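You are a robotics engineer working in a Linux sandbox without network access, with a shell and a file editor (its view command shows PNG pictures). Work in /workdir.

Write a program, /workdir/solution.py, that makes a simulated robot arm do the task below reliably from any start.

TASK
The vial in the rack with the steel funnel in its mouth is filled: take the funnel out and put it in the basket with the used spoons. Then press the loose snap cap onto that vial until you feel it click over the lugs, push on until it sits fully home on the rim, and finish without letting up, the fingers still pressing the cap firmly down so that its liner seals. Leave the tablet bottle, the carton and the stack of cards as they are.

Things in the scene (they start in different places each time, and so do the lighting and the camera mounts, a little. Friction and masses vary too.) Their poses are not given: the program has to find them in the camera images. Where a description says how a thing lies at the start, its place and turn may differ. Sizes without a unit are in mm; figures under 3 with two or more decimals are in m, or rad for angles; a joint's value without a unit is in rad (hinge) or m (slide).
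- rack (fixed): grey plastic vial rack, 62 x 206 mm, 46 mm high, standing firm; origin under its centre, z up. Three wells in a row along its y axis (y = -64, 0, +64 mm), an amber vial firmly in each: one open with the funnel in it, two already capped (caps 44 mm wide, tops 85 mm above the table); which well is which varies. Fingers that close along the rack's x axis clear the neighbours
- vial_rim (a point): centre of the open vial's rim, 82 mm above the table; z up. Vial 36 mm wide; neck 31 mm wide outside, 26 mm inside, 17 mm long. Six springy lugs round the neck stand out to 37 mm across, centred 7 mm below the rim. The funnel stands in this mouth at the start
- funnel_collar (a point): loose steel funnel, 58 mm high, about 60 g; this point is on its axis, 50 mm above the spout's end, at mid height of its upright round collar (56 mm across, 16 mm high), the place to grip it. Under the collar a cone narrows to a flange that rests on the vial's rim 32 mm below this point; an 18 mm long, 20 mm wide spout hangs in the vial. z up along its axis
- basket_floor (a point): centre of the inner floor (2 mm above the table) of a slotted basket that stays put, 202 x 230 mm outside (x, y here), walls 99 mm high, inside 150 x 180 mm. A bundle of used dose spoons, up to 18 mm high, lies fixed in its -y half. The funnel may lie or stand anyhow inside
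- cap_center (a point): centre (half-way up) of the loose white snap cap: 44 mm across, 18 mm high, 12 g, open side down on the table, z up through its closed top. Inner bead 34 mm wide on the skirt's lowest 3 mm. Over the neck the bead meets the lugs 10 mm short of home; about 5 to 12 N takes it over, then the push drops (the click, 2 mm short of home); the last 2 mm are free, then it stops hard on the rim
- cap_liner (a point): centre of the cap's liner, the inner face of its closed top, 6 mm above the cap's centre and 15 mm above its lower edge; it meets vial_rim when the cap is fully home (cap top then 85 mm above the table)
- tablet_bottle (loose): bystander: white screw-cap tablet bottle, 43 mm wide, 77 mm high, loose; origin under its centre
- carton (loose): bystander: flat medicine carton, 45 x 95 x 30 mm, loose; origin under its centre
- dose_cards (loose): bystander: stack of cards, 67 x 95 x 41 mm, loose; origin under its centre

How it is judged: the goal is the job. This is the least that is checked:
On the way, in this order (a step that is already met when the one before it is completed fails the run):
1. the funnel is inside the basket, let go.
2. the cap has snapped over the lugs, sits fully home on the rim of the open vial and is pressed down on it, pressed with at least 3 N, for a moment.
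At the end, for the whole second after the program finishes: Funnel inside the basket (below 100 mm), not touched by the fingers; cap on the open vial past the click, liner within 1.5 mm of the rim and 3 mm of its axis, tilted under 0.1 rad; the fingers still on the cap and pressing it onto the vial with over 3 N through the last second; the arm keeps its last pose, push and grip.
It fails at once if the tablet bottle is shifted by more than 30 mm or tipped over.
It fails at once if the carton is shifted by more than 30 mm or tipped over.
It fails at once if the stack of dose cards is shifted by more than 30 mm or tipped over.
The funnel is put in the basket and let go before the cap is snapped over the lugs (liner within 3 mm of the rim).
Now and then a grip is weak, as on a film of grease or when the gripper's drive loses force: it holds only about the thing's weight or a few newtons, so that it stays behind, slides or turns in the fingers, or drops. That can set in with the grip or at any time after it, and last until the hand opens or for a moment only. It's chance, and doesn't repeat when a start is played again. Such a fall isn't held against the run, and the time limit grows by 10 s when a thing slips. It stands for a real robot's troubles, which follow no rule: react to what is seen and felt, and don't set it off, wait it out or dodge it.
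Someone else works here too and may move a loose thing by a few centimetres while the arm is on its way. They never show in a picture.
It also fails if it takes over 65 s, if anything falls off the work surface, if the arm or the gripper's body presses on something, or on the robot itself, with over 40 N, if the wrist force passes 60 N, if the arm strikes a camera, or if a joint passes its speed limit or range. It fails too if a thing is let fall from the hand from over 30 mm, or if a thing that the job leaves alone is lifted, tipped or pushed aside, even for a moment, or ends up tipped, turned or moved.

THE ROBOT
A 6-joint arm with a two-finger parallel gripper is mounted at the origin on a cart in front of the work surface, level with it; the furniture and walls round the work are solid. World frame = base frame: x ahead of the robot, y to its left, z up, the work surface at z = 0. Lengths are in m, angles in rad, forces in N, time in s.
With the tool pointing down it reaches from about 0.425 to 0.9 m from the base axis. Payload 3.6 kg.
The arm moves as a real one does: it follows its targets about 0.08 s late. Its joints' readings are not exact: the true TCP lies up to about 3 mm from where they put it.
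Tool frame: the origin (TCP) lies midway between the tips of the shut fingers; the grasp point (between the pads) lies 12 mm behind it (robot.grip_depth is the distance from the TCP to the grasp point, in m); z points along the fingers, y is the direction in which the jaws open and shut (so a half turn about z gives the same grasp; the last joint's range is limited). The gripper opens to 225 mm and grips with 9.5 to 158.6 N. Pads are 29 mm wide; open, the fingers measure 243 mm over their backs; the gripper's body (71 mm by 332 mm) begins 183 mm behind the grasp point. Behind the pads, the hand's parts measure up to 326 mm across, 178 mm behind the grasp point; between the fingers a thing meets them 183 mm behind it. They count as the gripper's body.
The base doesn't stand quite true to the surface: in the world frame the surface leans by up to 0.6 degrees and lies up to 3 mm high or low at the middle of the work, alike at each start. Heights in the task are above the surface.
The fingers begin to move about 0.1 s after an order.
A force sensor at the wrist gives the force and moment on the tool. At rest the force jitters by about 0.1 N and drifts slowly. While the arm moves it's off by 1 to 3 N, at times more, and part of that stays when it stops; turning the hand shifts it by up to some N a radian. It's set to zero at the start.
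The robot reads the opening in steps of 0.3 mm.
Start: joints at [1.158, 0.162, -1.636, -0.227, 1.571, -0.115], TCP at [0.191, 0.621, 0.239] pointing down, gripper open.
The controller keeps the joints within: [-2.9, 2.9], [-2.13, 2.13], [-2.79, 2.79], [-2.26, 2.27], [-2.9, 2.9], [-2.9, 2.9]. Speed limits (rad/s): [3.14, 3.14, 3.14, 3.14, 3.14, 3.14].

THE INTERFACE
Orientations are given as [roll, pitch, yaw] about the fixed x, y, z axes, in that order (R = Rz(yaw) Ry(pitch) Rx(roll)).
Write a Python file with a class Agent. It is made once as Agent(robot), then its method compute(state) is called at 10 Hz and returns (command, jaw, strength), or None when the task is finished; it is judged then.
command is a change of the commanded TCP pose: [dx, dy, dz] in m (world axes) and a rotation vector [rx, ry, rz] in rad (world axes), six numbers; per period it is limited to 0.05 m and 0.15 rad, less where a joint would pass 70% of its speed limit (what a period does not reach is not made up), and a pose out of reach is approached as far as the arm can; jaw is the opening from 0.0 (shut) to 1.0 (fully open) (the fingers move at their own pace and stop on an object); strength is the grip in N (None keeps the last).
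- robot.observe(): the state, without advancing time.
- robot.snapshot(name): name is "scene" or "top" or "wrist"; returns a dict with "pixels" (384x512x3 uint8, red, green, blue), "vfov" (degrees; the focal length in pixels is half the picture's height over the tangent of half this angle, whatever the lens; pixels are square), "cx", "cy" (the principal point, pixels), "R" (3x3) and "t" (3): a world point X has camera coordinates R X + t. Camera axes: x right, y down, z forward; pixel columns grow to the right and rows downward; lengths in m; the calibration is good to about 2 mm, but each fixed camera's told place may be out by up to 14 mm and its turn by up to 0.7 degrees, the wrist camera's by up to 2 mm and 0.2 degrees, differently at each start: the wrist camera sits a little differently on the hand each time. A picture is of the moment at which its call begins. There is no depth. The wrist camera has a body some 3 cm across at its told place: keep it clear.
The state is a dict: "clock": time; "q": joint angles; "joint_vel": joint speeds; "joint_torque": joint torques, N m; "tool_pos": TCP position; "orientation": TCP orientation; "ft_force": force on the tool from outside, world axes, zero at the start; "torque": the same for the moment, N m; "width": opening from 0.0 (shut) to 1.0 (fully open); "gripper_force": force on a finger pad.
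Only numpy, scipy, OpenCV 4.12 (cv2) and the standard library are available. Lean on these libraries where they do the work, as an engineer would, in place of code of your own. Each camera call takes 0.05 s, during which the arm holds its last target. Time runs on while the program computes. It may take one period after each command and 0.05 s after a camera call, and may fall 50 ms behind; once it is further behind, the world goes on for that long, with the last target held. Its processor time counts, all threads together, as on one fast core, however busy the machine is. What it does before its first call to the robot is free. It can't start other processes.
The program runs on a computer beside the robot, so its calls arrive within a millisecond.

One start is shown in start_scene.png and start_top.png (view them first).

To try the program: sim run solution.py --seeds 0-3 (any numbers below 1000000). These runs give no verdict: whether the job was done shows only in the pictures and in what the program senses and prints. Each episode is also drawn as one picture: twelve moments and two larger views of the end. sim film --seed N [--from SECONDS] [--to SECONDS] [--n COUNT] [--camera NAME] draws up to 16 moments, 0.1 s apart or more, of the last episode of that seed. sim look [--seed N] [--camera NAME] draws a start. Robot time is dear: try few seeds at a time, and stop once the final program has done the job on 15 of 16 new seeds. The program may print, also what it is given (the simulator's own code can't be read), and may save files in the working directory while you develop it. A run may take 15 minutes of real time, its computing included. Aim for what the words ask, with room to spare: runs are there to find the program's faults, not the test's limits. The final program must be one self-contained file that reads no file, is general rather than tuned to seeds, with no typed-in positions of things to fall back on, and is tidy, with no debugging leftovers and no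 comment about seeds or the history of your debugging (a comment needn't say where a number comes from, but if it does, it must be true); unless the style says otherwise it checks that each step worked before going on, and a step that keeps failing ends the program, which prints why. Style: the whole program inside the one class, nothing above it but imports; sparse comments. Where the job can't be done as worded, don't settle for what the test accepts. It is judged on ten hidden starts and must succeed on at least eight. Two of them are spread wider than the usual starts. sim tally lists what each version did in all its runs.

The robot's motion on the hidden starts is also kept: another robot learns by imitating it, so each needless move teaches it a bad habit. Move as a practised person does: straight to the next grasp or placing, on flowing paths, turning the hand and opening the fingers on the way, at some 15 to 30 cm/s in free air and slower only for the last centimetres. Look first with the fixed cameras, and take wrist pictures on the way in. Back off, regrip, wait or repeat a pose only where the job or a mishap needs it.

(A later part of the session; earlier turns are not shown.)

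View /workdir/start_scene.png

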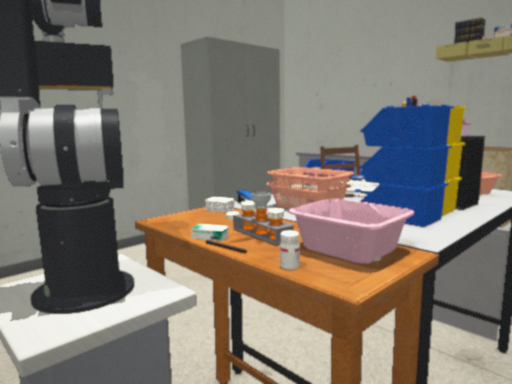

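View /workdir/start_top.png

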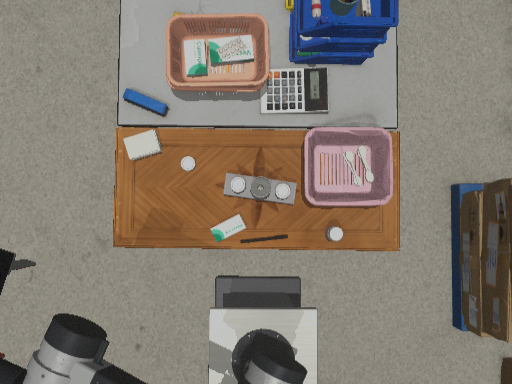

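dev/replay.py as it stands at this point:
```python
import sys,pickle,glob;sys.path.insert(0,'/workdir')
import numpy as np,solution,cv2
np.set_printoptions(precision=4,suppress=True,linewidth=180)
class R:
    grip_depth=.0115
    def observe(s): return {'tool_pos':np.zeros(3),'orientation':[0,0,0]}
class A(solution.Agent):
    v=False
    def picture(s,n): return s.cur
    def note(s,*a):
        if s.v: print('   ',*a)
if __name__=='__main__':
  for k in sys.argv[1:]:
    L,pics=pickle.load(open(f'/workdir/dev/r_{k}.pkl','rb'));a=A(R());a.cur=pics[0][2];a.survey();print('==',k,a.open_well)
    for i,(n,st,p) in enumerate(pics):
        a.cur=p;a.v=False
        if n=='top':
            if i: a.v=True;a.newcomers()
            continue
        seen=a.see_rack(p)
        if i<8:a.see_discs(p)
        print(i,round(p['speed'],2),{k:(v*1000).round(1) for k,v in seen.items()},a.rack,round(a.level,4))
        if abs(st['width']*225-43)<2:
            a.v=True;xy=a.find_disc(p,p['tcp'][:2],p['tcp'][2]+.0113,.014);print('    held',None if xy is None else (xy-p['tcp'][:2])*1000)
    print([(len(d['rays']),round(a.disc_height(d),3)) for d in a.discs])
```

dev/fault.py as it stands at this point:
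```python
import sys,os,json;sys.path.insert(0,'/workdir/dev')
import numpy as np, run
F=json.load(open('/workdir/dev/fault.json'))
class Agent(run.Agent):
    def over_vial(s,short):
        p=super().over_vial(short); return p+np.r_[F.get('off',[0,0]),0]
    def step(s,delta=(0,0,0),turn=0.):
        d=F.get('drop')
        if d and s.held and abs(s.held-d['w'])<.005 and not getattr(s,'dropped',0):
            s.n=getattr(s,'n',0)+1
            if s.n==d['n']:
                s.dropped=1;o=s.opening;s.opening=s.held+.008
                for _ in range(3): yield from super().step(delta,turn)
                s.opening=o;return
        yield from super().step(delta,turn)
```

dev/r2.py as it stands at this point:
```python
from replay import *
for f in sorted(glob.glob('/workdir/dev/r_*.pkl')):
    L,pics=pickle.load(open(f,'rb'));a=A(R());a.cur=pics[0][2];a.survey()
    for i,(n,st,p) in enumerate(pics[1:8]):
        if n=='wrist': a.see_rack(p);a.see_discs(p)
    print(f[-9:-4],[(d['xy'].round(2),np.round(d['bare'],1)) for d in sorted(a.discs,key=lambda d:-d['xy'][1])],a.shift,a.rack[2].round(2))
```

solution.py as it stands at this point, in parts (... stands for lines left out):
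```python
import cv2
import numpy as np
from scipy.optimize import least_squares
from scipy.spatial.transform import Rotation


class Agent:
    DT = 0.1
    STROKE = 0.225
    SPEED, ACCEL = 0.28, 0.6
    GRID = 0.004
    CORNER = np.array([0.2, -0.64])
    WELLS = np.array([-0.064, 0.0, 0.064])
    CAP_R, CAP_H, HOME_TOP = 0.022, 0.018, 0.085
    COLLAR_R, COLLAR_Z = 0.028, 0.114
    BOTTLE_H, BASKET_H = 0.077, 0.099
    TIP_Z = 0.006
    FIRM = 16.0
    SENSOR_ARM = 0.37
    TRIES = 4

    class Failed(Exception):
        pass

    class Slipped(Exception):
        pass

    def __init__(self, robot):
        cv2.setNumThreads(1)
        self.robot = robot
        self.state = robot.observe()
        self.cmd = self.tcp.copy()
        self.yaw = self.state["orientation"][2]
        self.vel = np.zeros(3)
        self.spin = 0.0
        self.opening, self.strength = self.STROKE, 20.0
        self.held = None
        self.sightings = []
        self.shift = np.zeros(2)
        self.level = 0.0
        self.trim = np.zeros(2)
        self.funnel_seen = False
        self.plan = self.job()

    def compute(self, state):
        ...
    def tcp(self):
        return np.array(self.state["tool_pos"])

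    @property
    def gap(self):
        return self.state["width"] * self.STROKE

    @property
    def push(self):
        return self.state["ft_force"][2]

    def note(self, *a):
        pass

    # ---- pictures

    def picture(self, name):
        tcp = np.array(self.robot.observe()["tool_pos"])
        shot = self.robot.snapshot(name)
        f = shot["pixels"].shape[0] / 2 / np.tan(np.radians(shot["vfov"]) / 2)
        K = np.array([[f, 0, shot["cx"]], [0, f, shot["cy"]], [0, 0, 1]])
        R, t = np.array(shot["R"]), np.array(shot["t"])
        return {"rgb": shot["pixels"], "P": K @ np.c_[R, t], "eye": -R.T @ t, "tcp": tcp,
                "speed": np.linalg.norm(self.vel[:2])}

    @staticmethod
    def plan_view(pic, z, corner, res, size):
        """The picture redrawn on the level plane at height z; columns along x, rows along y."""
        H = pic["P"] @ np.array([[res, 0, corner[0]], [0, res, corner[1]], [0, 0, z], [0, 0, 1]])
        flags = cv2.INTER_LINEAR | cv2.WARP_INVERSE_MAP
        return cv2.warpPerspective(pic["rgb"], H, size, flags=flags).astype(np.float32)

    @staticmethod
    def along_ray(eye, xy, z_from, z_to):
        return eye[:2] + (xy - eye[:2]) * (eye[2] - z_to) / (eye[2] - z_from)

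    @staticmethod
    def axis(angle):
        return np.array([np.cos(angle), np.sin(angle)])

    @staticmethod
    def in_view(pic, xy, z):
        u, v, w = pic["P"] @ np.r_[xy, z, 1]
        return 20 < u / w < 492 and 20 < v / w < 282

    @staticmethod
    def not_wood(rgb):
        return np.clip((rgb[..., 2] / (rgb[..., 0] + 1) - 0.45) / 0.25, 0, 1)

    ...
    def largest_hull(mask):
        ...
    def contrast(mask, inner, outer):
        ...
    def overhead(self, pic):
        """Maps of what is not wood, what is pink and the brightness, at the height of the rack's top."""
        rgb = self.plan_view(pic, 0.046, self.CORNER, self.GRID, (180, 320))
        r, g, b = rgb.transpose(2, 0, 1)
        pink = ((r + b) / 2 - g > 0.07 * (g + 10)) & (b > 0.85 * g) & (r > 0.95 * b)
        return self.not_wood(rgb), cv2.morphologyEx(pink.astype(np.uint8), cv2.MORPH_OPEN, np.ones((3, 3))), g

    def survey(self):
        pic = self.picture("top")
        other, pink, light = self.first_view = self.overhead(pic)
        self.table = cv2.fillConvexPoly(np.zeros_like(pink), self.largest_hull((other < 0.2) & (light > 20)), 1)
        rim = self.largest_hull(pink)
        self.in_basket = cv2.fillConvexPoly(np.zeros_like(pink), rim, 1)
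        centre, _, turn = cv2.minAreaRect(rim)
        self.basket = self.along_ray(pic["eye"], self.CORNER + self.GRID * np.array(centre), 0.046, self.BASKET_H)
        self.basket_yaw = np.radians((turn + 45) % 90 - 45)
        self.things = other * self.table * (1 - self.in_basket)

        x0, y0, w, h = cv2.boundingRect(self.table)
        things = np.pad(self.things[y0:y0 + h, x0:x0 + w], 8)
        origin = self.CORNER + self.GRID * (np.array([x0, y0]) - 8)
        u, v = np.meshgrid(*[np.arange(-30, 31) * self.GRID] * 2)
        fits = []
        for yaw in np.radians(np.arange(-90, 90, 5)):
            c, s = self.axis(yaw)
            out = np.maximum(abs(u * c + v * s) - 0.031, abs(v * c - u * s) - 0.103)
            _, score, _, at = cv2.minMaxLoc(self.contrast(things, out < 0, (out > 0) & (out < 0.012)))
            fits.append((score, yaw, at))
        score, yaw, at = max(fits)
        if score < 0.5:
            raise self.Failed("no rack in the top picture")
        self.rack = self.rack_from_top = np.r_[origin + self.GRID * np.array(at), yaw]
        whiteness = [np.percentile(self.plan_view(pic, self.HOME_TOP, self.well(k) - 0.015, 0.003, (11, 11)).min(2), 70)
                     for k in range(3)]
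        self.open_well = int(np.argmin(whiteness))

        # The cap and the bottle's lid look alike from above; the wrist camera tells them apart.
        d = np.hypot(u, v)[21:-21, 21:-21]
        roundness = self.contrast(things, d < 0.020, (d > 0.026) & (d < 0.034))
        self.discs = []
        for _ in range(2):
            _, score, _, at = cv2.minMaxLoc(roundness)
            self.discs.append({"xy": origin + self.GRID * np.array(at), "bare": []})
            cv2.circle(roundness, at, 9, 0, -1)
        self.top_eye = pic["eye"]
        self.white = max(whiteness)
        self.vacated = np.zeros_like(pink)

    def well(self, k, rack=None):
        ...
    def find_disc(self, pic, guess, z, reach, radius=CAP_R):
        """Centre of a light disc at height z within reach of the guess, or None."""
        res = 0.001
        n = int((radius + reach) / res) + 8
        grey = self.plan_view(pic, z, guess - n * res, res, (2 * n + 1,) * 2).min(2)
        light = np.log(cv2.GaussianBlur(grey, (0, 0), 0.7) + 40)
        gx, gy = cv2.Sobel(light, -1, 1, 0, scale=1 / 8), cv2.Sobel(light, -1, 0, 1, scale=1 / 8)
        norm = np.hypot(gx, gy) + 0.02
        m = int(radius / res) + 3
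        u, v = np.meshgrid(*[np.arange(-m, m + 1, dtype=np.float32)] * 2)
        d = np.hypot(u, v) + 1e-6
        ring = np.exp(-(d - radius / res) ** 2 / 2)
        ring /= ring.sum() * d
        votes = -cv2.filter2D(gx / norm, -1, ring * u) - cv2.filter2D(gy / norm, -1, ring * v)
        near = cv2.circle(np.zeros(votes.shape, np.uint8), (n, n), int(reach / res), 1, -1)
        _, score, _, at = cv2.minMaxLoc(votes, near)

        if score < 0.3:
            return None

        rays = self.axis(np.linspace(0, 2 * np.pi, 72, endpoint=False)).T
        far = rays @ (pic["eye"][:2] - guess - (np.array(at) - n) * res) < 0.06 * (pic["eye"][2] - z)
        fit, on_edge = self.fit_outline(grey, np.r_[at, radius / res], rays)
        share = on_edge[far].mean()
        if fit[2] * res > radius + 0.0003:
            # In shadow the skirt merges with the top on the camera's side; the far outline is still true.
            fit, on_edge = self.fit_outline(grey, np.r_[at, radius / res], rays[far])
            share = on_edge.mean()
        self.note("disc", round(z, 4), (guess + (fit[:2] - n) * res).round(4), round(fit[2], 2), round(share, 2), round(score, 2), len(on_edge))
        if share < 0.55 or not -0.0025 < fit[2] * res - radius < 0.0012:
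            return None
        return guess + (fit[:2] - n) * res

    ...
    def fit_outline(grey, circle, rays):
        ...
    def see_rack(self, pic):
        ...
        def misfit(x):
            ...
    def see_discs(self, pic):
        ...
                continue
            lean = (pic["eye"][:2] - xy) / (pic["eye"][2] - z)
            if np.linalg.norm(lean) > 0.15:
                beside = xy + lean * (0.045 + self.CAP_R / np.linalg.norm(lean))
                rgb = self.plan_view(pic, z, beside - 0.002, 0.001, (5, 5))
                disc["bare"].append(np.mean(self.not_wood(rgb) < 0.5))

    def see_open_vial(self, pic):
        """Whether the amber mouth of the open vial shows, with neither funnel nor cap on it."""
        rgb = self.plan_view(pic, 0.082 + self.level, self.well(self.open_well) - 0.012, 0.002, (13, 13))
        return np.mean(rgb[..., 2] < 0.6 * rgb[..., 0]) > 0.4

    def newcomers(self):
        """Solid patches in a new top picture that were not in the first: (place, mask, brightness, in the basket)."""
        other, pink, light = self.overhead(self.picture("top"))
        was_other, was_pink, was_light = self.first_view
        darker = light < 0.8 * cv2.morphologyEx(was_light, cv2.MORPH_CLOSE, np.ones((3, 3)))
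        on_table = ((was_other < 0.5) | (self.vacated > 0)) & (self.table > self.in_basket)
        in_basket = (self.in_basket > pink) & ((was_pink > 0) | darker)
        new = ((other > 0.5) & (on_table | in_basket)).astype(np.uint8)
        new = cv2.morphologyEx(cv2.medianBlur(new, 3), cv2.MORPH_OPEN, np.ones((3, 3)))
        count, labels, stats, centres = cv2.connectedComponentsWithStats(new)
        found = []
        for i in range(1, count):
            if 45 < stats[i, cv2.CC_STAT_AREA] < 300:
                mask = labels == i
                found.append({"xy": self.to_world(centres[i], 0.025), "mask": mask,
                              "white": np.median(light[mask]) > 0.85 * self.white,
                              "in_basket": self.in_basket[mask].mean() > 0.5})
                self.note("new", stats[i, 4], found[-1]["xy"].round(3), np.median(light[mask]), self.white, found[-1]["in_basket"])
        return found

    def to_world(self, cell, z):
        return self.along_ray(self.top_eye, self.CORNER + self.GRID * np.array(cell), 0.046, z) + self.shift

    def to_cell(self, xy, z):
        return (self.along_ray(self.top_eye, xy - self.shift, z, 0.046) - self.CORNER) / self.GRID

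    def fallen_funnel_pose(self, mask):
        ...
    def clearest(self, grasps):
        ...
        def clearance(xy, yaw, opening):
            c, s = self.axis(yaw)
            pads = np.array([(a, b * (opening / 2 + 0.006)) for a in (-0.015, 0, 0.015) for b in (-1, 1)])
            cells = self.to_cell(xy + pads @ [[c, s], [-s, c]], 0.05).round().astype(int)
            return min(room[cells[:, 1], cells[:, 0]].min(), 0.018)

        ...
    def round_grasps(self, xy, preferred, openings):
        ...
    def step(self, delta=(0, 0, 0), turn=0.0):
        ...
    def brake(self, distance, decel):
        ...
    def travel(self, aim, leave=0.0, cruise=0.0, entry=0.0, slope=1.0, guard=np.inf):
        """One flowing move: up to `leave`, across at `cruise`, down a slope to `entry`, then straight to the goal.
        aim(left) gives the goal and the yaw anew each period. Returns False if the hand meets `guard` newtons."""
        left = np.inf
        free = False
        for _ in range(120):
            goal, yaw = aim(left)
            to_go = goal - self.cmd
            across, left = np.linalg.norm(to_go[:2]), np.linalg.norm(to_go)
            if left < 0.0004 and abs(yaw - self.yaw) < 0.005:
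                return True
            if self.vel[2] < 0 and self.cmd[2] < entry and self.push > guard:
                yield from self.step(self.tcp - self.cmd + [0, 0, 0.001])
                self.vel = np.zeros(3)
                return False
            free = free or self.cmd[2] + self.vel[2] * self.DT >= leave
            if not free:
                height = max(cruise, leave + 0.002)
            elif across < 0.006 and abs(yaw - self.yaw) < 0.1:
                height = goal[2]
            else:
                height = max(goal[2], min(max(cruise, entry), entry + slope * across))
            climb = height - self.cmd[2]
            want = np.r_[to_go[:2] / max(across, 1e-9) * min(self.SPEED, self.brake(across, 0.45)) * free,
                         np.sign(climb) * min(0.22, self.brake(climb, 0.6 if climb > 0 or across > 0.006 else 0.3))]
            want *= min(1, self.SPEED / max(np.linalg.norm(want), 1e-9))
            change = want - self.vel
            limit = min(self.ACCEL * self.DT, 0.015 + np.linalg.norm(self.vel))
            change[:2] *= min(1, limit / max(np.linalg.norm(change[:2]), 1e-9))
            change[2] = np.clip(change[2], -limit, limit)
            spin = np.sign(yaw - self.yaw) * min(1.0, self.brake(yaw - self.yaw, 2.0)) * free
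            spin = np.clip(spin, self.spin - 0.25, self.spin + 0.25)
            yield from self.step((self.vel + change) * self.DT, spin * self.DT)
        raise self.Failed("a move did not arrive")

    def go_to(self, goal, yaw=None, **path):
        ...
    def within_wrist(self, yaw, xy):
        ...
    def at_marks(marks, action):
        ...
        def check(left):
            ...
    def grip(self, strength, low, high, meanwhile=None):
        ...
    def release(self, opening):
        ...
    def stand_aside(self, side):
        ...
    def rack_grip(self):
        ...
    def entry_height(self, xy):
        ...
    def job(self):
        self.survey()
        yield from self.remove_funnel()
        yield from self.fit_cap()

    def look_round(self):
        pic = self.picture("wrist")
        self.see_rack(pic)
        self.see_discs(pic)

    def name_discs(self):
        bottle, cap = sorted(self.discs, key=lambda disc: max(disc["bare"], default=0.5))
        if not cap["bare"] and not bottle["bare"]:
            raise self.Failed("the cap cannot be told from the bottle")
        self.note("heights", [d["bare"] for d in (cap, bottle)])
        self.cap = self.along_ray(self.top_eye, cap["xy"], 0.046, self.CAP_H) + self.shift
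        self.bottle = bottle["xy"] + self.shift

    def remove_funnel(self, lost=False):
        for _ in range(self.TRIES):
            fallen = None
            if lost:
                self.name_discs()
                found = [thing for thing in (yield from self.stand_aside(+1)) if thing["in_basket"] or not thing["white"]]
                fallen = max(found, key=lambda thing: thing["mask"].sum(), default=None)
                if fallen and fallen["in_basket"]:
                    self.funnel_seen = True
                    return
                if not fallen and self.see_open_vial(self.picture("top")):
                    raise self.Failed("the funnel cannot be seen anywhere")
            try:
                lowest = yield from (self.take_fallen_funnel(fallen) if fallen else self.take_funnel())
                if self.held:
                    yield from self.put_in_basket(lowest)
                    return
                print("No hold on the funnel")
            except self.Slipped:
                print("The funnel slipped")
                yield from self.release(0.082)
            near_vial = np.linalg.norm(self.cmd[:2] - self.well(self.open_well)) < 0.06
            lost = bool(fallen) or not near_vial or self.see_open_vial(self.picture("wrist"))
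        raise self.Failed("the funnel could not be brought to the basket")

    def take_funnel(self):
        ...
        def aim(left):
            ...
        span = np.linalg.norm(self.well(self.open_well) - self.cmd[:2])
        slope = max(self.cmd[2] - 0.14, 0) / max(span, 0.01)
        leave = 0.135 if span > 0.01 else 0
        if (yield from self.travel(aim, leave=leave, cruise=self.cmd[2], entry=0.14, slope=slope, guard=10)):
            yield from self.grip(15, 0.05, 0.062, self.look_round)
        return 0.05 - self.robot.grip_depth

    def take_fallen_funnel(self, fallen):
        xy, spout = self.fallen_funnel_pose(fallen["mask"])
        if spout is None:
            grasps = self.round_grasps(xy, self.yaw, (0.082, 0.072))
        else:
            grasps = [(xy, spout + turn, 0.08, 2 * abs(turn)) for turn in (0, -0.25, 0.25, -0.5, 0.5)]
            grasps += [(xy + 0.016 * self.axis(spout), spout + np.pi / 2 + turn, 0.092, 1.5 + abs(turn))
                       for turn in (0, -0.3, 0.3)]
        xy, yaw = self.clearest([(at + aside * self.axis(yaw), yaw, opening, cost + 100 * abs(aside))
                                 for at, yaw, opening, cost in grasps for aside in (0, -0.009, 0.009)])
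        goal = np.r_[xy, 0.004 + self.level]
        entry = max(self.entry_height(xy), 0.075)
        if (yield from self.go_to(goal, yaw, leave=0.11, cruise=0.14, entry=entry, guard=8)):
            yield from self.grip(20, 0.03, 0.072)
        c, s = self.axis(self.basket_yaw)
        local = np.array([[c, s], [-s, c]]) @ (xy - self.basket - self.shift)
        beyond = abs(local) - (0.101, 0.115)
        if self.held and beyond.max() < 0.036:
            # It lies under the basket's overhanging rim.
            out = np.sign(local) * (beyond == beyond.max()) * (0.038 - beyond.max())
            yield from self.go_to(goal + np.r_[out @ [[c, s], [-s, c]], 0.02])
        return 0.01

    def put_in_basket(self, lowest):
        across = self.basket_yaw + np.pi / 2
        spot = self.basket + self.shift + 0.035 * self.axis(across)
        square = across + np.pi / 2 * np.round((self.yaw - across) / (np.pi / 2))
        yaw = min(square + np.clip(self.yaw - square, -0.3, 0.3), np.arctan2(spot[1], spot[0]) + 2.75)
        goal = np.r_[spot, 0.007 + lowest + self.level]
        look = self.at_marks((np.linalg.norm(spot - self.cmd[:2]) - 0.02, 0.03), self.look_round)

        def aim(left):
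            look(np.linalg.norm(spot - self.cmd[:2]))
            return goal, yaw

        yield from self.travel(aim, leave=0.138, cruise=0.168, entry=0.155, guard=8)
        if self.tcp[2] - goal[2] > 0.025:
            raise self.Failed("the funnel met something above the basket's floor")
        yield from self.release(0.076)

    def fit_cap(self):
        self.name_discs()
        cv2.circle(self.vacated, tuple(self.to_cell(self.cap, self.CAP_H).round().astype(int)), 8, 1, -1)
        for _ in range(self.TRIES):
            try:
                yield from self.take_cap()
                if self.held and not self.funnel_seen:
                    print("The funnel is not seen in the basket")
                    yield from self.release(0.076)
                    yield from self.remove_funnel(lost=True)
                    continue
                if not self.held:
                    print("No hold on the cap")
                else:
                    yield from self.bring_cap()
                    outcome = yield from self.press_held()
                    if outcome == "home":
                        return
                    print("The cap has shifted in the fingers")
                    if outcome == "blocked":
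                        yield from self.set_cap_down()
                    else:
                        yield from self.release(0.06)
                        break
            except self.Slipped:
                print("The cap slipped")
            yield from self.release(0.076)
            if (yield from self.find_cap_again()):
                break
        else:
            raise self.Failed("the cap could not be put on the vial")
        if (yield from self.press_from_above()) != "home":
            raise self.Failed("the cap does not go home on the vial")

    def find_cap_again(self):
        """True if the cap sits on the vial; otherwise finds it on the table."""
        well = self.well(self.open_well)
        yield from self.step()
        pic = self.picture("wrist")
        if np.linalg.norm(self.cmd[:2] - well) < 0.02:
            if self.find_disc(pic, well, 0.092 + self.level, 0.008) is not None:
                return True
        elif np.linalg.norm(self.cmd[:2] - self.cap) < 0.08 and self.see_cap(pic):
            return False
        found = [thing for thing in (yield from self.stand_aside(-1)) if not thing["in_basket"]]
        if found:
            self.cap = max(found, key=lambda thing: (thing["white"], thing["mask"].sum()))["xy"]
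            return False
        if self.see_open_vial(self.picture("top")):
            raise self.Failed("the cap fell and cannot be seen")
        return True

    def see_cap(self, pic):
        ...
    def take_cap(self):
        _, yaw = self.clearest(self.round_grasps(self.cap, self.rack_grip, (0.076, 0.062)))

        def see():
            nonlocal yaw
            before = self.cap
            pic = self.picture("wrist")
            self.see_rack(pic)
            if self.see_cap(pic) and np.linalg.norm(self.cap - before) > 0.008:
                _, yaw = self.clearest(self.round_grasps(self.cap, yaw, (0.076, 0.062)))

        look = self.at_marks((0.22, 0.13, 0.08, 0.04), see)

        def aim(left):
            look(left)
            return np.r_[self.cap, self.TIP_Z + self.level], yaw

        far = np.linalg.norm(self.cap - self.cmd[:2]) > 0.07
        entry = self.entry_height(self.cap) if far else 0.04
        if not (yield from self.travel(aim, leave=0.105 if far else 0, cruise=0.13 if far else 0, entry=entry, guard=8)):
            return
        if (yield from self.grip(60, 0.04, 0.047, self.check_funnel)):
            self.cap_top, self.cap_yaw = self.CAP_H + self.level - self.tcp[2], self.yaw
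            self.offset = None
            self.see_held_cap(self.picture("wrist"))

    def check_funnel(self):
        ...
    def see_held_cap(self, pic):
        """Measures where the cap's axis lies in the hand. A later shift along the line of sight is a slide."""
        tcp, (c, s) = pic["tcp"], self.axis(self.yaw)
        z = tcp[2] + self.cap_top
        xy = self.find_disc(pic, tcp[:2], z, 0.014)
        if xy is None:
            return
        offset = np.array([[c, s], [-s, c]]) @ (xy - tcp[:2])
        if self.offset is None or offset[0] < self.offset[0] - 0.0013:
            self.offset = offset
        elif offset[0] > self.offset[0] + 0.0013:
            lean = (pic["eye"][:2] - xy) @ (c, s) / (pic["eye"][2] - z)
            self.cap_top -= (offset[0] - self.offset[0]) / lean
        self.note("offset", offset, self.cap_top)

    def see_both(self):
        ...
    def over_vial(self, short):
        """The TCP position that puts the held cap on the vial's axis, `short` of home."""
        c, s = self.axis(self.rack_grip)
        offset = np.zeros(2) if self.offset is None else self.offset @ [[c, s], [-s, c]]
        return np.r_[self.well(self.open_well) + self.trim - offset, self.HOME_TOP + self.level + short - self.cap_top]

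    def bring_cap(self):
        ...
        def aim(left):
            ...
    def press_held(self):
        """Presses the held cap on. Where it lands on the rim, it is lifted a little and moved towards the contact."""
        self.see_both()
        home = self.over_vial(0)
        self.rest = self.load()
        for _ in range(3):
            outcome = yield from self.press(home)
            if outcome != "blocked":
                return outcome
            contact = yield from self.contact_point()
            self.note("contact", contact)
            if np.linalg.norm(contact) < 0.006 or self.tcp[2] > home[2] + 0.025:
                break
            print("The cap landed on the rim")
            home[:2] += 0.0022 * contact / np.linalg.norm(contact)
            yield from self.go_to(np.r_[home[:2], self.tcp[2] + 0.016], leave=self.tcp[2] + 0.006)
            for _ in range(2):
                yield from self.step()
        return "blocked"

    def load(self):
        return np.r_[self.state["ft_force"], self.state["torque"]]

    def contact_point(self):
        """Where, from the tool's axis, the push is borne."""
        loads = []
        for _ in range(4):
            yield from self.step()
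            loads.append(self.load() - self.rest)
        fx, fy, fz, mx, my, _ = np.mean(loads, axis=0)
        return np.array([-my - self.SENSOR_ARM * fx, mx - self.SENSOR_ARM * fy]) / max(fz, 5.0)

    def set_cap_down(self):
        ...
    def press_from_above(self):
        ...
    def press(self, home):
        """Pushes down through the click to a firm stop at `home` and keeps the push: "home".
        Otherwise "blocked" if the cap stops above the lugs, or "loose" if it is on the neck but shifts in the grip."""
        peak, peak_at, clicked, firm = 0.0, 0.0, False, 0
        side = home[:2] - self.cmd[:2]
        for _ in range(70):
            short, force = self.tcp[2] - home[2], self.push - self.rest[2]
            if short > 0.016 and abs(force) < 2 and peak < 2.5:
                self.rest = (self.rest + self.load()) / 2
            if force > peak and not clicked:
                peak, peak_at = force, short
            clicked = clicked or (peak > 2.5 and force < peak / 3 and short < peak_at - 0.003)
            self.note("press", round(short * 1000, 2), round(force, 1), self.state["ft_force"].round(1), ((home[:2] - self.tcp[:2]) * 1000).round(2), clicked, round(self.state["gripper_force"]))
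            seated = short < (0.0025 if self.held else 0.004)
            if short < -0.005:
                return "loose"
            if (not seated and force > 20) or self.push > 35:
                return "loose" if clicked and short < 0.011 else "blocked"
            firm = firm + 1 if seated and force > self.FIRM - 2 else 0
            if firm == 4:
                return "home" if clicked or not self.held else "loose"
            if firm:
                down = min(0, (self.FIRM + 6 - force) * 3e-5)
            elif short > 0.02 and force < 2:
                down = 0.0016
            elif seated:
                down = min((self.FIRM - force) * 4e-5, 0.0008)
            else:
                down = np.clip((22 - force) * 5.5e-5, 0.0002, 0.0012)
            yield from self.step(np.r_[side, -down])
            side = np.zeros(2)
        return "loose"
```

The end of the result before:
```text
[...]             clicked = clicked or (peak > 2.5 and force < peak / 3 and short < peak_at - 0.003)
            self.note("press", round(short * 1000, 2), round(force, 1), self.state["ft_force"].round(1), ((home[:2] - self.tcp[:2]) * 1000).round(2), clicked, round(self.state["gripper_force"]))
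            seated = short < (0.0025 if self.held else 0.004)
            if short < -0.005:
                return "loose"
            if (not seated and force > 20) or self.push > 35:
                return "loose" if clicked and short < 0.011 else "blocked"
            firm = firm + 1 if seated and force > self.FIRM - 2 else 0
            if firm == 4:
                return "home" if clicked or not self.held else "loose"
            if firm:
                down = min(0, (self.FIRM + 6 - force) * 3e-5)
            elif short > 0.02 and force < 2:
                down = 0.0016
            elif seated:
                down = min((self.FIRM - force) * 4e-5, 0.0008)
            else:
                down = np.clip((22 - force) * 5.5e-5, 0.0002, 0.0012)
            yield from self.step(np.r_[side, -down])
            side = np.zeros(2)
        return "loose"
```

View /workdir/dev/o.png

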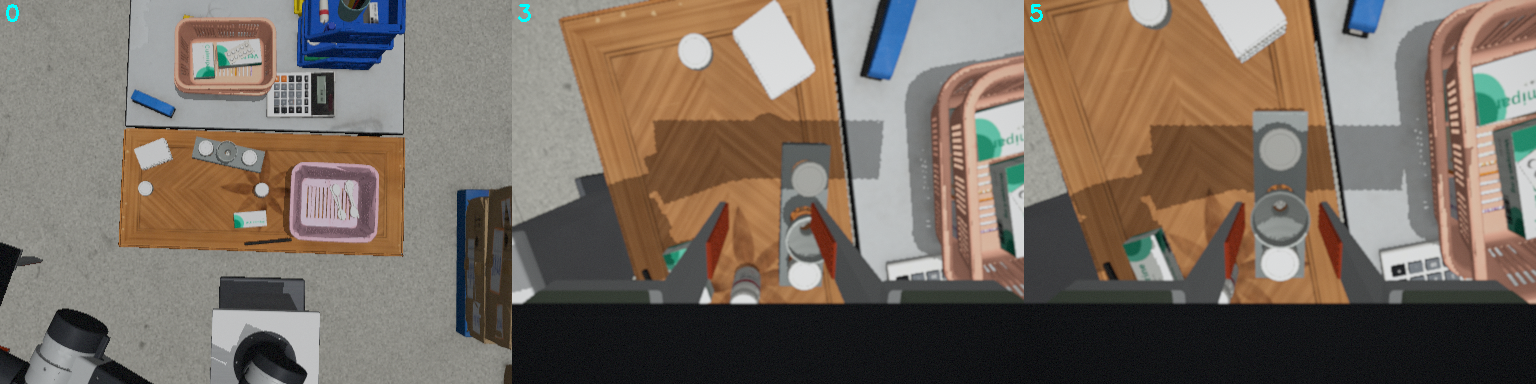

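```bash
cd /workdir; python3 - <<'E'
s=open('/workdir/solution.py').read()
s=s.replace("self.well(self.open_well) - 0.012, 0.002, (13, 13))","self.well(self.open_well) - 0.014, 0.002, (15, 15))")
s=s.replace("return np.mean(rgb[..., 2] < 0.6 * rgb[..., 0]) > 0.4","self.amber = np.mean(self.not_wood(rgb) < 0.5)\n        return self.amber > 0.35")
s=s.replace('''                    else:
                        yield from self.release(0.06)
                        break
            except''','''            except''').replace('''            yield from self.release(0.076)
            if (yield from self.find_cap_again''','''            yield from self.release(0.064)
            if (yield from self.find_cap_again''')
s=s.replace("if self.find_disc(pic, well, 0.092 + self.level, 0.008) is not None:","if not self.see_open_vial(pic):")
open('/workdir/solution.py','w').write(s)
s=open('/workdir/dev/fault.py').read()
s=s.replace("        d=F.get('drop')\n","""        d=F.get('drop')
        if F.get('slide') and s.held and s.held<.05 and hasattr(s,'rest') and s.push>3: s.opening=.045
        if F.get('ff') and s.held and s.held>.05:
            s.m=getattr(s,'m',0)+1
            if s.m<=len(F['ff']):
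                v=np.array(delta)/.1
                yield from super().step(np.array(delta)+np.r_[F['ff'][s.m-1]*s.cmd[:2]/np.linalg.norm(s.cmd[:2]),0],turn);s.vel=v;return
""")
open('/workdir/dev/fault.py','w').write(s)
E
cat > dev/r3.py <<'E'
from replay import *
for f in sorted(glob.glob('/workdir/dev/r_*.pkl')):
    L,pics=pickle.load(open(f,'rb'));a=A(R());a.cur=pics[0][2];a.survey()
    for i,(n,st,p) in enumerate(pics[1:8]):
        if n=='wrist': a.see_rack(p)
    o=[]
    for n,st,p in pics:
        if n=='top': p=dict(p);r=a.rack;a.rack=a.rack_from_top;a.see_open_vial(p);x=a.amber;a.rack=r;a.see_open_vial(p);o.append(f'T{x:.2f}/{a.amber:.2f}')
        elif np.linalg.norm(p['tcp'][:2]-a.well(a.open_well))<.06: a.see_open_vial(p);o.append(f"w{st['width']*225:.0f}:{a.amber:.2f}")
    print(f[-9:-4],*o)
E
cd dev; python3 r3.py; cd ..
echo '{"slide":1,"ff":[0,0.002,0.002]}' > dev/fault.json; sim run dev/fault.py --seeds 1; grep ST dev/live_48429.txt | awk '$1>3.9&&$1<4.8'; grep press dev/live_48429.txt | tail -42 | cut -c1-40
```

```text
03729 T0.00/0.00 w82:0.01 w74:0.02 w55:0.60 T0.52/0.41 w43:0.04 w43:0.00 w43:0.00
06568 T0.00/0.00 w82:0.10 w82:0.00 w74:0.01 w55:0.55 T0.57/0.31 w43:0.04 w43:0.01
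10279 T0.00/0.00 w82:0.00 w74:0.00 w56:0.60 T0.48/0.30 w43:0.06 w43:0.01 w43:0.00
11700 T0.00/0.00 w82:0.01 w74:0.02 w56:0.57 T0.52/0.26 w76:0.68 T0.52/0.26 T0.51/0.26 w43:0.03 w43:0.00
18281 T0.00/0.00 w82:0.08 w82:0.00 w74:0.03 w56:0.56 T0.51/0.35 T0.51/0.34 T0.51/0.34 w43:0.05 w43:0.01
37241 T0.00/0.00 w82:0.01 w74:0.01 w57:0.61 w76:0.56 T0.56/0.40 w76:0.63 T0.56/0.40 T0.56/0.40 w76:0.58 w43:0.02 w43:0.00
40113 T0.00/0.00 w82:0.05 w82:0.02 w74:0.04 w55:0.54 T0.54/0.36 T0.56/0.36 T0.54/0.36 w43:0.01 w43:0.00
46500 T0.00/0.00 w82:0.00 w74:0.01 w55:0.57 T0.56/0.40 w43:0.04 w43:0.00 w43:0.00
47102 T0.00/0.00 w82:0.03 w82:0.00 w74:0.01 w63:0.60 T0.48/0.33 T0.48/0.33
48429 T0.00/0.00 w82:0.06 w82:0.01 w74:0.01 w56:0.50 T0.60/0.23 T0.60/0.23 T0.60/0.22 w42:0.12 w42:0.01
56858 T0.00/0.00 w82:0.00 w74:0.01 w64:0.52 T0.46/0.39 T0.46/0.38 T0.47/0.38 T0.46/0.38 w43:0.03 w43:0.01
57705 T0.00/0.02 w82:0.02 w74:0.03 w55:0.60 T0.57/0.40 w76:0.78 T0.58/0.40 T0.58/0.40 w43:0.04 w43:0.01
63608 T0.00/0.00 w82:0.04 w82:0.01 w74:0.03 w56:0.57 T0.51/0.48 w43:0.15 w43:0.05
67484 T0.00/0.00 w82:0.00 w74:0.01 w77:0.00 w82:0.00 w82:0.00 w74:0.01 w55:0.53 w76:0.79 T0.48/0.24 w43:0.03 w43:0.00
72897 T0.00/0.00 w82:0.02 w74:0.04 w56:0.58 T0.62/0.47 w43:0.03 w43:0.00 w43:0.00
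74063 T0.00/0.00 w82:0.01 w74:0.03 w56:0.45 T0.50/0.45 w43:0.07 w43:0.01 w43:0.00
76037 T0.00/0.00 w82:0.04 w82:0.01 w74:0.02 w55:0.57 T0.44/0.37 w43:0.02 w43:0.00 w43:0.00
76726 T0.00/0.00 w82:0.04 w82:0.01 w74:0.02 w56:0.60 T0.50/0.48 w43:0.00 w43:0.01
89223 T0.00/0.00 w82:0.00 w74:0.01 w57:0.60 T0.54/0.33 T0.54/0.34 T0.55/0.35 w43:0.03 w43:0.00
seed 1: ran (23.66 s, 0.11 s of it while the program computed)
  peaks (forces smoothed over 0.04 s; joint_speed as a share of its limit): {'wrist_N': 21.64, 'joint_speed': 0.42}
  printed:
    key 48429
    The cap has shifted in the fingers
seed 1 drawn, picture: /workdir/pics/film_46_1.png
1 run
4.01 ST [592.8 133.4 104.8] [-0.6  0.7  0.8] F [0.2 0.7 0.6] T [-0.01 -0.03 -0.02] w 56.0 15
4.11 ST [592.8 133.4 104.8] [1.3 1.1 5.3] F [0.6 0.5 0.9] T [ 0.   -0.04  0.  ] w 56.0 15
4.21 ST [592.4 133.6 104.7] [ 3.7  1.4 15.9] F [ 1.6 -0.6  5.5] T [-0.17 -0.54 -0.  ] w 56.0 15
4.31 ST [590.9 134.  107.3] [ 5.2  1.  29.8] F [ 0.2  0.  -4.8] T [-0.    0.13  0.  ] w 56.0 15
4.41 ST [592.7 134.5 119.8] [ 2.5 -5.5 31.5] F [ 0.2  0.8 -0.3] T [ 0.03 -0.12  0.  ] w 56.0 15
4.51 ST [593.1 134.3 136. ] [  0.3 -17.1  25.9] F [0.6 3.2 1.1] T [ 0.28 -0.06 -0.02] w 56.0 15
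4.61 ST [592.  128.2 149.6] [ -1.4 -28.7  18.3] F [1.7 1.6 1.4] T [ 0.21 -0.07 -0.01] w 56.0 15
4.71 ST [590.1 114.8 159.3] [ -3.3 -39.    8.7] F [ 1.7 -0.2  0.1] T [ 0.21 -0.05 -0.  ] w 56.0 15
16.61 press -4.65 -0.0 [0.2 0.2 0.3] [-0
16.71 press -5.29 -0.2 [0.1 0.4 0.2] [-0
18.46 press 26.42 0.0 [0.2 0.1 0.5] [-0.
18.56 press 26.43 -0.5 [0.  0.1 0. ] [-0
18.66 press 26.45 -1.2 [-0.7  0.1 -0.9] 
18.76 press 28.03 2.0 [-0.8  0.   1.7] [
18.86 press 26.82 0.8 [0.3 0.6 1.5] [-3.
18.96 press 23.06 -1.3 [ 0.2  0.3 -0.2] 
19.06 press 19.92 -0.7 [-0.1  0.2 -0.3] 
19.16 press 17.51 -0.2 [-0.3 -0.3 -0.2] 
19.26 press 15.83 0.2 [ 0.5 -0.2  0.1] [
19.36 press 14.38 0.1 [0.3 0.3 0.1] [-0.
19.46 press 13.05 0.3 [0.6 0.1 0.3] [-0.
19.56 press 11.79 0.1 [0.4 0.2 0. ] [-0.
19.66 press 10.56 0.6 [-0.3  0.1  0.5] [
19.76 press 9.36 0.5 [0.5 0.1 0.4] [-0.1
19.86 press 8.21 2.4 [-0.2 -0.1  2.4] [-
19.96 press 7.79 9.6 [-1.4 -0.2  9.5] [-
20.06 press 7.49 11.9 [-1.4  0.1 11.9] [
20.16 press 7.11 10.5 [ 0.4  1.6 10.4] [
20.26 press 6.09 3.9 [1.3 0.9 3.8] [-1.4
20.36 press 4.34 1.1 [0.  0.5 1. ] [-0.3
20.46 press 2.81 -0.3 [ 0.6  0.5 -0.4] [
20.56 press 1.82 0.1 [0.1 0.1 0. ] [ 0.0
20.66 press 1.26 0.3 [0.2 0.  0.3] [-0.0
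20.76 press 0.71 0.5 [0.2 0.2 0.4] [-0.0
20.86 press 0.12 0.3 [ 0.2 -0.1  0.3] [-
20.96 press -0.48 0.2 [0.2 0.3 0.1] [-0.
21.06 press -1.11 0.5 [0.1 0.2 0.5] [-0.
21.16 press -1.72 0.2 [0.4 0.3 0.1] [-0.
21.26 press -1.88 7.7 [-2.1  0.1  7.7] [
21.36 press -1.9 10.8 [-3.  -0.  10.8] [
21.46 press -1.89 13.0 [-3.8 -0.  13. ] 
21.56 press -1.91 14.0 [-4.1 -0.2 14. ] 
21.66 press -1.91 13.6 [-3.3 -0.  13.5] 
21.76 press -1.89 13.6 [-3.5  0.1 13.5] 
21.86 press -1.9 13.6 [-3.4  0.1 13.5] [
21.96 press -1.87 9.0 [-2.5  0.   9. ] [
22.06 press -1.93 17.6 [-6.7 -0.5 17.5] 
22.16 press -1.93 19.7 [-8.8 -0.7 19.7] 
22.26 press -1.93 19.7 [-8.7 -0.5 19.6] 
22.36 press -1.92 19.8 [-8.7 -0.7 19.8]
```

```bash
cd /workdir; cp solution.py dev/solution_notes.py; python3 - <<'E'
import re
s=open('/workdir/solution.py').read()
def rep(a,b,n=1):
    global s
    assert s.count(a)>=1,a
    s=s.replace(a,b)
rep('''    def note(self, *a):
        pass

''','')
s=re.sub(r'\n *self\.note\(.*','',s)
rep("from scipy.spatial.transform import Rotation\n","")
a=s.index("    DT = 0.1");b=s.index("    class Failed")
s=s[:a]+'''    DT = 0.1
    STROKE = 0.225
    SENSOR_ARM = 0.37  # from the force sensor to the fingertips
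    SPEED, ACCEL = 0.28, 0.6
    CORNER, GRID, MAP_Z = np.array([0.2, -0.64]), 0.004, 0.046  # the map drawn from the top camera
    WELLS = np.array([-0.064, 0.0, 0.064])
    CAP_R, CAP_H = 0.022, 0.018
    RIM_Z, HOME_TOP, COLLAR_Z = 0.082, 0.085, 0.114
    BOTTLE_H, BASKET_H = 0.077, 0.099
    TIP_Z = 0.006
    FIRM = 16.0  # well above what the lugs can hold
    TRIES = 4

'''+s[b:]
rep("self.plan_view(pic, 0.046, self.CORNER","self.plan_view(pic, self.MAP_Z, self.CORNER")
rep("np.array(centre), 0.046, self","np.array(centre), self.MAP_Z, self")
rep("np.array(cell), 0.046, z)","np.array(cell), self.MAP_Z, z)")
rep("z, 0.046) - self.CORNER","z, self.MAP_Z) - self.CORNER")
rep('cap["xy"], 0.046,','cap["xy"], self.MAP_Z,')
rep("and the brightness, at the height of the rack's top.","and the brightness.")
rep('''        self.held = None
        self.sightings = []
        self.shift = np.zeros(2)
        self.level = 0.0
        self.trim = np.zeros(2)
''','''        self.held = None  # width of the thing in the fingers
        self.sightings = []
        self.shift = np.zeros(2)  # from the top camera's places to the wrist camera's
        self.level = 0.0  # height of the table at the rack
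        self.trim = np.zeros(2)  # from the fitted rack to its latest close sighting
''')
rep('''    @staticmethod
    def in_view''','''    @classmethod
    def frame(cls, yaw):
        """Rows are the x and y axes of a frame turned by yaw."""
        return np.array([cls.axis(yaw), cls.axis(yaw + np.pi / 2)])

    @staticmethod
    def in_view''')
rep('''    def in_view(pic, xy, z):
''','''    def in_view(pic, xy, z):
        """Whether the point is in the wrist picture and above the rows that the hand covers."""
''')
rep('''            c, s = self.axis(yaw)
            pads''','''            pads''')
rep("xy + pads @ [[c, s], [-s, c]]","xy + pads @ self.frame(yaw)")
rep('''        c, s = self.axis(self.basket_yaw)
        local = np.array([[c, s], [-s, c]]) @ (''','''        local = self.frame(self.basket_yaw) @ (''')
rep("out @ [[c, s], [-s, c]]","out @ self.frame(self.basket_yaw)")
rep('tcp, (c, s) = pic["tcp"], self.axis(self.yaw)','tcp = pic["tcp"]')
rep("offset = np.array([[c, s], [-s, c]]) @ (xy","offset = self.frame(self.yaw) @ (xy")
rep("@ (c, s) / (pic","@ self.axis(self.yaw) / (pic")
rep('''        c, s = self.axis(self.rack_grip)
''','')
rep("self.offset @ [[c, s], [-s, c]]","self.offset @ self.frame(self.rack_grip)")
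rep("Measures where the cap's axis lies in the hand. A later shift along the line of sight is a slide.","Measures where the cap lies in the hand. A later shift towards the camera means that it has slid down.")
a=s.index("    def see_open_vial");b=s.index("    def newcomers")
s=s[:a]+'''    def see_open_vial(self, camera):
        """Whether the amber mouth of the vial shows, with neither funnel nor cap on it."""
        mouth = self.well(self.open_well) - (self.shift if camera == "top" else 0)
        rgb = self.plan_view(self.picture(camera), self.RIM_Z + self.level, mouth - 0.014, 0.002, (15, 15))
        return np.mean(self.not_wood(rgb) < 0.5) > 0.25

'''+s[b:]
s=re.sub(r'see_open_vial\(self\.picture\((".*?")\)\)',r'see_open_vial(\1)',s)
rep('''        pic = self.picture("wrist")
        if np.linalg.norm(self.cmd[:2] - well) < 0.02:
            if not self.see_open_vial(pic):''','''        if np.linalg.norm(self.cmd[:2] - well) < 0.02:
            if not self.see_open_vial("wrist"):''')
rep("< 0.08 and self.see_cap(pic):",'< 0.08 and self.see_cap(self.picture("wrist")):')
rep("not in the first: (place, mask, brightness, in the basket).","not in the first.")
rep("cv2.minMaxLoc(votes, near)\n\n","cv2.minMaxLoc(votes, near)\n")
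rep("            _, score, _, at = cv2.minMaxLoc(roundness)\n","            at = cv2.minMaxLoc(roundness)[3]\n")
rep("        for _ in range(120):\n            goal","        for tick in range(120):\n            goal")
rep('''            yield from self.step((self.vel + change) * self.DT, spin * self.DT)
''','''            # The arm swings some 4 mm towards its base as it starts to rise; leading it outwards keeps the lift straight.
            lead = 0.002 * np.r_[self.cmd[:2] / np.linalg.norm(self.cmd[:2]), 0] * (not free and tick in (1, 2))
            vel = self.vel + change
            yield from self.step(vel * self.DT + lead, spin * self.DT)
            self.vel = vel
''')
rep("firm + 1 if seated and force > self.FIRM - 2 else 0","firm + 1 if seated and force > self.FIRM - (4 if firm else 2) else 0")
rep("astype(int)), 8, 1, -1)","astype(int)), 7, 1, -1)")
rep('''        yield from self.fit_cap()
''','''        yield from self.fit_cap()
        print(f"Done: the cap is home and held down with {self.push - self.rest[2]:.0f} N")
''')
rep('''    def load(self):
        return np.r_[self.state["ft_force"], self.state["torque"]]

''','')
rep('''    @property
    def push(self):''','''    @property
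    def load(self):
        return np.r_[self.state["ft_force"], self.state["torque"]]

    @property
    def push(self):''')
rep("self.load()","self.load")
rep('''    def take_fallen_funnel(self, fallen):
''','''    def take_fallen_funnel(self, fallen):
        """As take_funnel, for a funnel on the table: across the collar if there is room, else from end to end."""
''')
open('/workdir/solution.py','w').write(s)
E
python3 -m pyflakes solution.py 2>&1|head; awk 'length>120{print FILENAME": "FNR": "length}' solution.py; grep -n "note\|amber" solution.py; wc -l solution.py
echo '{"drop":{"w":0.0555,"n":6}}' > dev/fault.json; sim run dev/fault.py --seeds 14; echo '{"slide":1}' > dev/fault.json; sim run dev/fault.py --seeds 3
```

```text
solution.py: 379: 122
solution.py: 484: 122
solution.py: 639: 121
264:        """Whether the amber mouth of the vial shows, with neither funnel nor cap on it."""
767 solution.py
seed 14: ran (9.93 s, 0.18 s of it while the program computed)
  peaks (forces smoothed over 0.04 s; joint_speed as a share of its limit): {'wrist_N': 7.66, 'joint_speed': 0.41}
  printed:
    key 47102
    The funnel slipped
    Stopped: there is no room for the fingers
seed 14 drawn, picture: /workdir/pics/film_47_14.png
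1 run
seed 3: ran (23.76 s, 0.11 s of it while the program computed)
  peaks (forces smoothed over 0.04 s; joint_speed as a share of its limit): {'wrist_N': 17.94, 'joint_speed': 0.34}; upsets: ['cap was moved 25 mm at 1.1 s']
  printed:
    key 18281
    The cap has shifted in the fingers
    Done: the cap is home and held down with 17 N
seed 3 drawn, picture: /workdir/pics/film_48_3.png
1 run
```

```bash
cd /workdir/dev; cat > r4.py <<'E'
from replay import *
L,pics=pickle.load(open('r_47102.pkl','rb'));a=A(R());a.cur=pics[0][2];a.survey()
for n,st,p in pics[1:]:
    if n=='wrist': a.see_rack(p)
a.cur=pics[-1][2];f=a.newcomers()[0];xy,sp=a.fallen_funnel_pose(f['mask']);print(xy,sp,a.basket+a.shift,a.basket_yaw,a.to_cell(xy,.05))
im=a.plan_view(a.cur,.046,a.CORNER,.004,(180,320))[...,::-1].copy();m=im.copy()
m[a.in_basket>0,0]=255;m[a.things>.5,1]=255;m[f['mask'],2]=255
o=np.hstack([cv2.resize(x[105:165,55:115],None,fx=10,fy=10,interpolation=0) for x in (im,m)]).astype(np.uint8)
cv2.circle(o,tuple(((a.to_cell(xy,.025)-(55,105))*10+5).astype(int)),72,(0,0,255));cv2.imwrite('o.png',o)
E
python3 r4.py
```

View /workdir/dev/o.png

```text
[ 0.539  -0.1201] None [ 0.5171 -0.2534] -0.08673835775555376 [ 84.5387 133.3465]
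```

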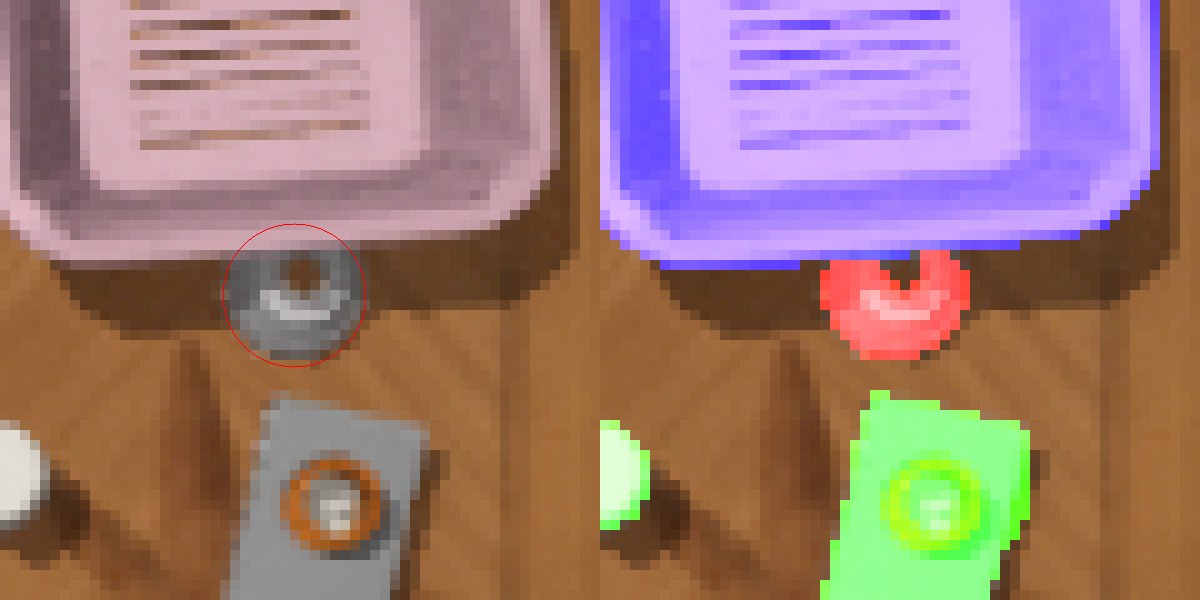

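```bash
cd /workdir; python3 - <<'E'
s=open('solution.py').read()
for a,b in [("# The arm swings some 4 mm towards its base as it starts to rise; leading it outwards keeps the lift straight.","# The arm swings some 4 mm towards its base as it starts to rise; an outward lead keeps the lift straight."),
('''                found = [thing for thing in (yield from self.stand_aside(+1)) if thing["in_basket"] or not thing["white"]]
''','''                found = yield from self.stand_aside(+1)
                found = [thing for thing in found if thing["in_basket"] or not thing["white"]]
'''),
("if not (yield from self.travel(aim, leave=0.105 if far else 0, cruise=0.13 if far else 0, entry=entry, guard=8)):","if not (yield from self.travel(aim, leave=0.105 * far, cruise=0.13 * far, entry=entry, guard=8)):")]:
    assert a in s; s=s.replace(a,b)
open('solution.py','w').write(s)
E
sim run solution.py --seeds 100-115
```

```text
seed 100: ran (18.92 s, 0.12 s of it while the program computed)
  peaks (forces smoothed over 0.04 s; joint_speed as a share of its limit): {'wrist_N': 18.65, 'joint_speed': 0.5}
  printed:
    Done: the cap is home and held down with 17 N
seed 101: ran (16.98 s, 0.08 s of it while the program computed)
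  peaks (forces smoothed over 0.04 s; joint_speed as a share of its limit): {'wrist_N': 24.18, 'joint_speed': 0.35}
  printed:
    Done: the cap is home and held down with 20 N
seed 102: ran (19.45 s, 0.15 s of it while the program computed)
  peaks (forces smoothed over 0.04 s; joint_speed as a share of its limit): {'wrist_N': 18.97, 'joint_speed': 0.24}; upsets: ['cap was moved 26 mm at 9.7 s']
  printed:
    Done: the cap is home and held down with 17 N
seed 103: ran (17.59 s, 0.19 s of it while the program computed)
  peaks (forces smoothed over 0.04 s; joint_speed as a share of its limit): {'wrist_N': 22.73, 'joint_speed': 0.4}; upsets: ['cap was moved 18 mm at 2.7 s']
  printed:
    Done: the cap is home and held down with 21 N
seed 104: ran (23.32 s, 0.07 s of it while the program computed)
  peaks (forces smoothed over 0.04 s; joint_speed as a share of its limit): {'wrist_N': 23.48, 'joint_speed': 0.48}
  printed:
    The cap has shifted in the fingers
    Done: the cap is home and held down with 21 N
seed 105: ran (7.59 s, 0.14 s of it while the program computed)
  peaks (forces smoothed over 0.04 s; joint_speed as a share of its limit): {'wrist_N': 42.43, 'joint_speed': 0.25}; upsets: ['cap was moved 29 mm at 1.6 s']
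  printed:
    No hold on the funnel
    No hold on the funnel
    No hold on the funnel
    No hold on the funnel
    Stopped: the funnel could not be brought to the basket
seed 106: ran (18.18 s, 0.08 s of it while the program computed)
  peaks (forces smoothed over 0.04 s; joint_speed as a share of its limit): {'wrist_N': 20.93, 'joint_speed': 0.25}
  printed:
    Done: the cap is home and held down with 18 N
seed 107: ran (17.18 s, 0.08 s of it while the program computed)
  peaks (forces smoothed over 0.04 s; joint_speed as a share of its limit): {'wrist_N': 21.46, 'joint_speed': 0.38}
  printed:
    Done: the cap is home and held down with 19 N
seed 108: ran (17.53 s, 0.13 s of it while the program computed)
  peaks (forces smoothed over 0.04 s; joint_speed as a share of its limit): {'wrist_N': 18.04, 'joint_speed': 0.25}; upsets: ['cap was moved 27 mm at 1.5 s']
  printed:
    Done: the cap is home and held down with 16 N
seed 109: ran (19.06 s, 0.16 s of it while the program computed)
  peaks (forces smoothed over 0.04 s; joint_speed as a share of its limit): {'wrist_N': 23.86, 'joint_speed': 0.48}
  printed:
    Done: the cap is home and held down with 18 N
seed 110: ran (17.3 s, 0.1 s of it while the program computed)
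  peaks (forces smoothed over 0.04 s; joint_speed as a share of its limit): {'wrist_N': 17.11, 'joint_speed': 0.28}
  printed:
    Done: the cap is home and held down with 16 N
seed 111: ran (17.81 s, 0.11 s of it while the program computed)
  peaks (forces smoothed over 0.04 s; joint_speed as a share of its limit): {'wrist_N': 20.57, 'joint_speed': 0.34}
  printed:
    Done: the cap is home and held down with 18 N
seed 112: ran (17.63 s, 0.13 s of it while the program computed)
  peaks (forces smoothed over 0.04 s; joint_speed as a share of its limit): {'wrist_N': 22.47, 'joint_speed': 0.26}
  printed:
    Done: the cap is home and held down with 20 N
seed 113: ran (18.31 s, 0.11 s of it while the program computed)
  peaks (forces smoothed over 0.04 s; joint_speed as a share of its limit): {'wrist_N': 18.96, 'joint_speed': 0.34}
  printed:
    Done: the cap is home and held down with 17 N
seed 114: ran (17.82 s, 0.12 s of it while the program computed)
  peaks (forces smoothed over 0.04 s; joint_speed as a share of its limit): {'wrist_N': 20.24, 'joint_speed': 0.33}
  printed:
    Done: the cap is home and held down with 18 N
seed 115: ran (18.11 s, 0.11 s of it while the program computed)
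  peaks (forces smoothed over 0.04 s; joint_speed as a share of its limit): {'wrist_N': 23.1, 'joint_speed': 0.39}
  printed:
    Done: the cap is home and held down with 20 N
seed 100 drawn, picture: /workdir/pics/film_64_100.png
seed 101 drawn, picture: /workdir/pics/film_64_101.png
seed 102 drawn, picture: /workdir/pics/film_64_102.png
seed 103 drawn, picture: /workdir/pics/film_64_103.png
seed 104 drawn, picture: /workdir/pics/film_64_104.png
seed 105 drawn, picture: /workdir/pics/film_64_105.png
seed 106 drawn, picture: /workdir/pics/film_64_106.png
seed 107 drawn, picture: /workdir/pics/film_64_107.png
seed 108 drawn, picture: /workdir/pics/film_64_108.png
seed 109 drawn, picture: /workdir/pics/film_64_109.png
seed 110 drawn, picture: /workdir/pics/film_64_110.png
seed 111 drawn, picture: /workdir/pics/film_64_111.png
seed 112 drawn, picture: /workdir/pics/film_64_112.png
seed 113 drawn, picture: /workdir/pics/film_64_113.png
seed 114 drawn, picture: /workdir/pics/film_64_114.png
seed 115 drawn, picture: /workdir/pics/film_64_115.png
16 run
```

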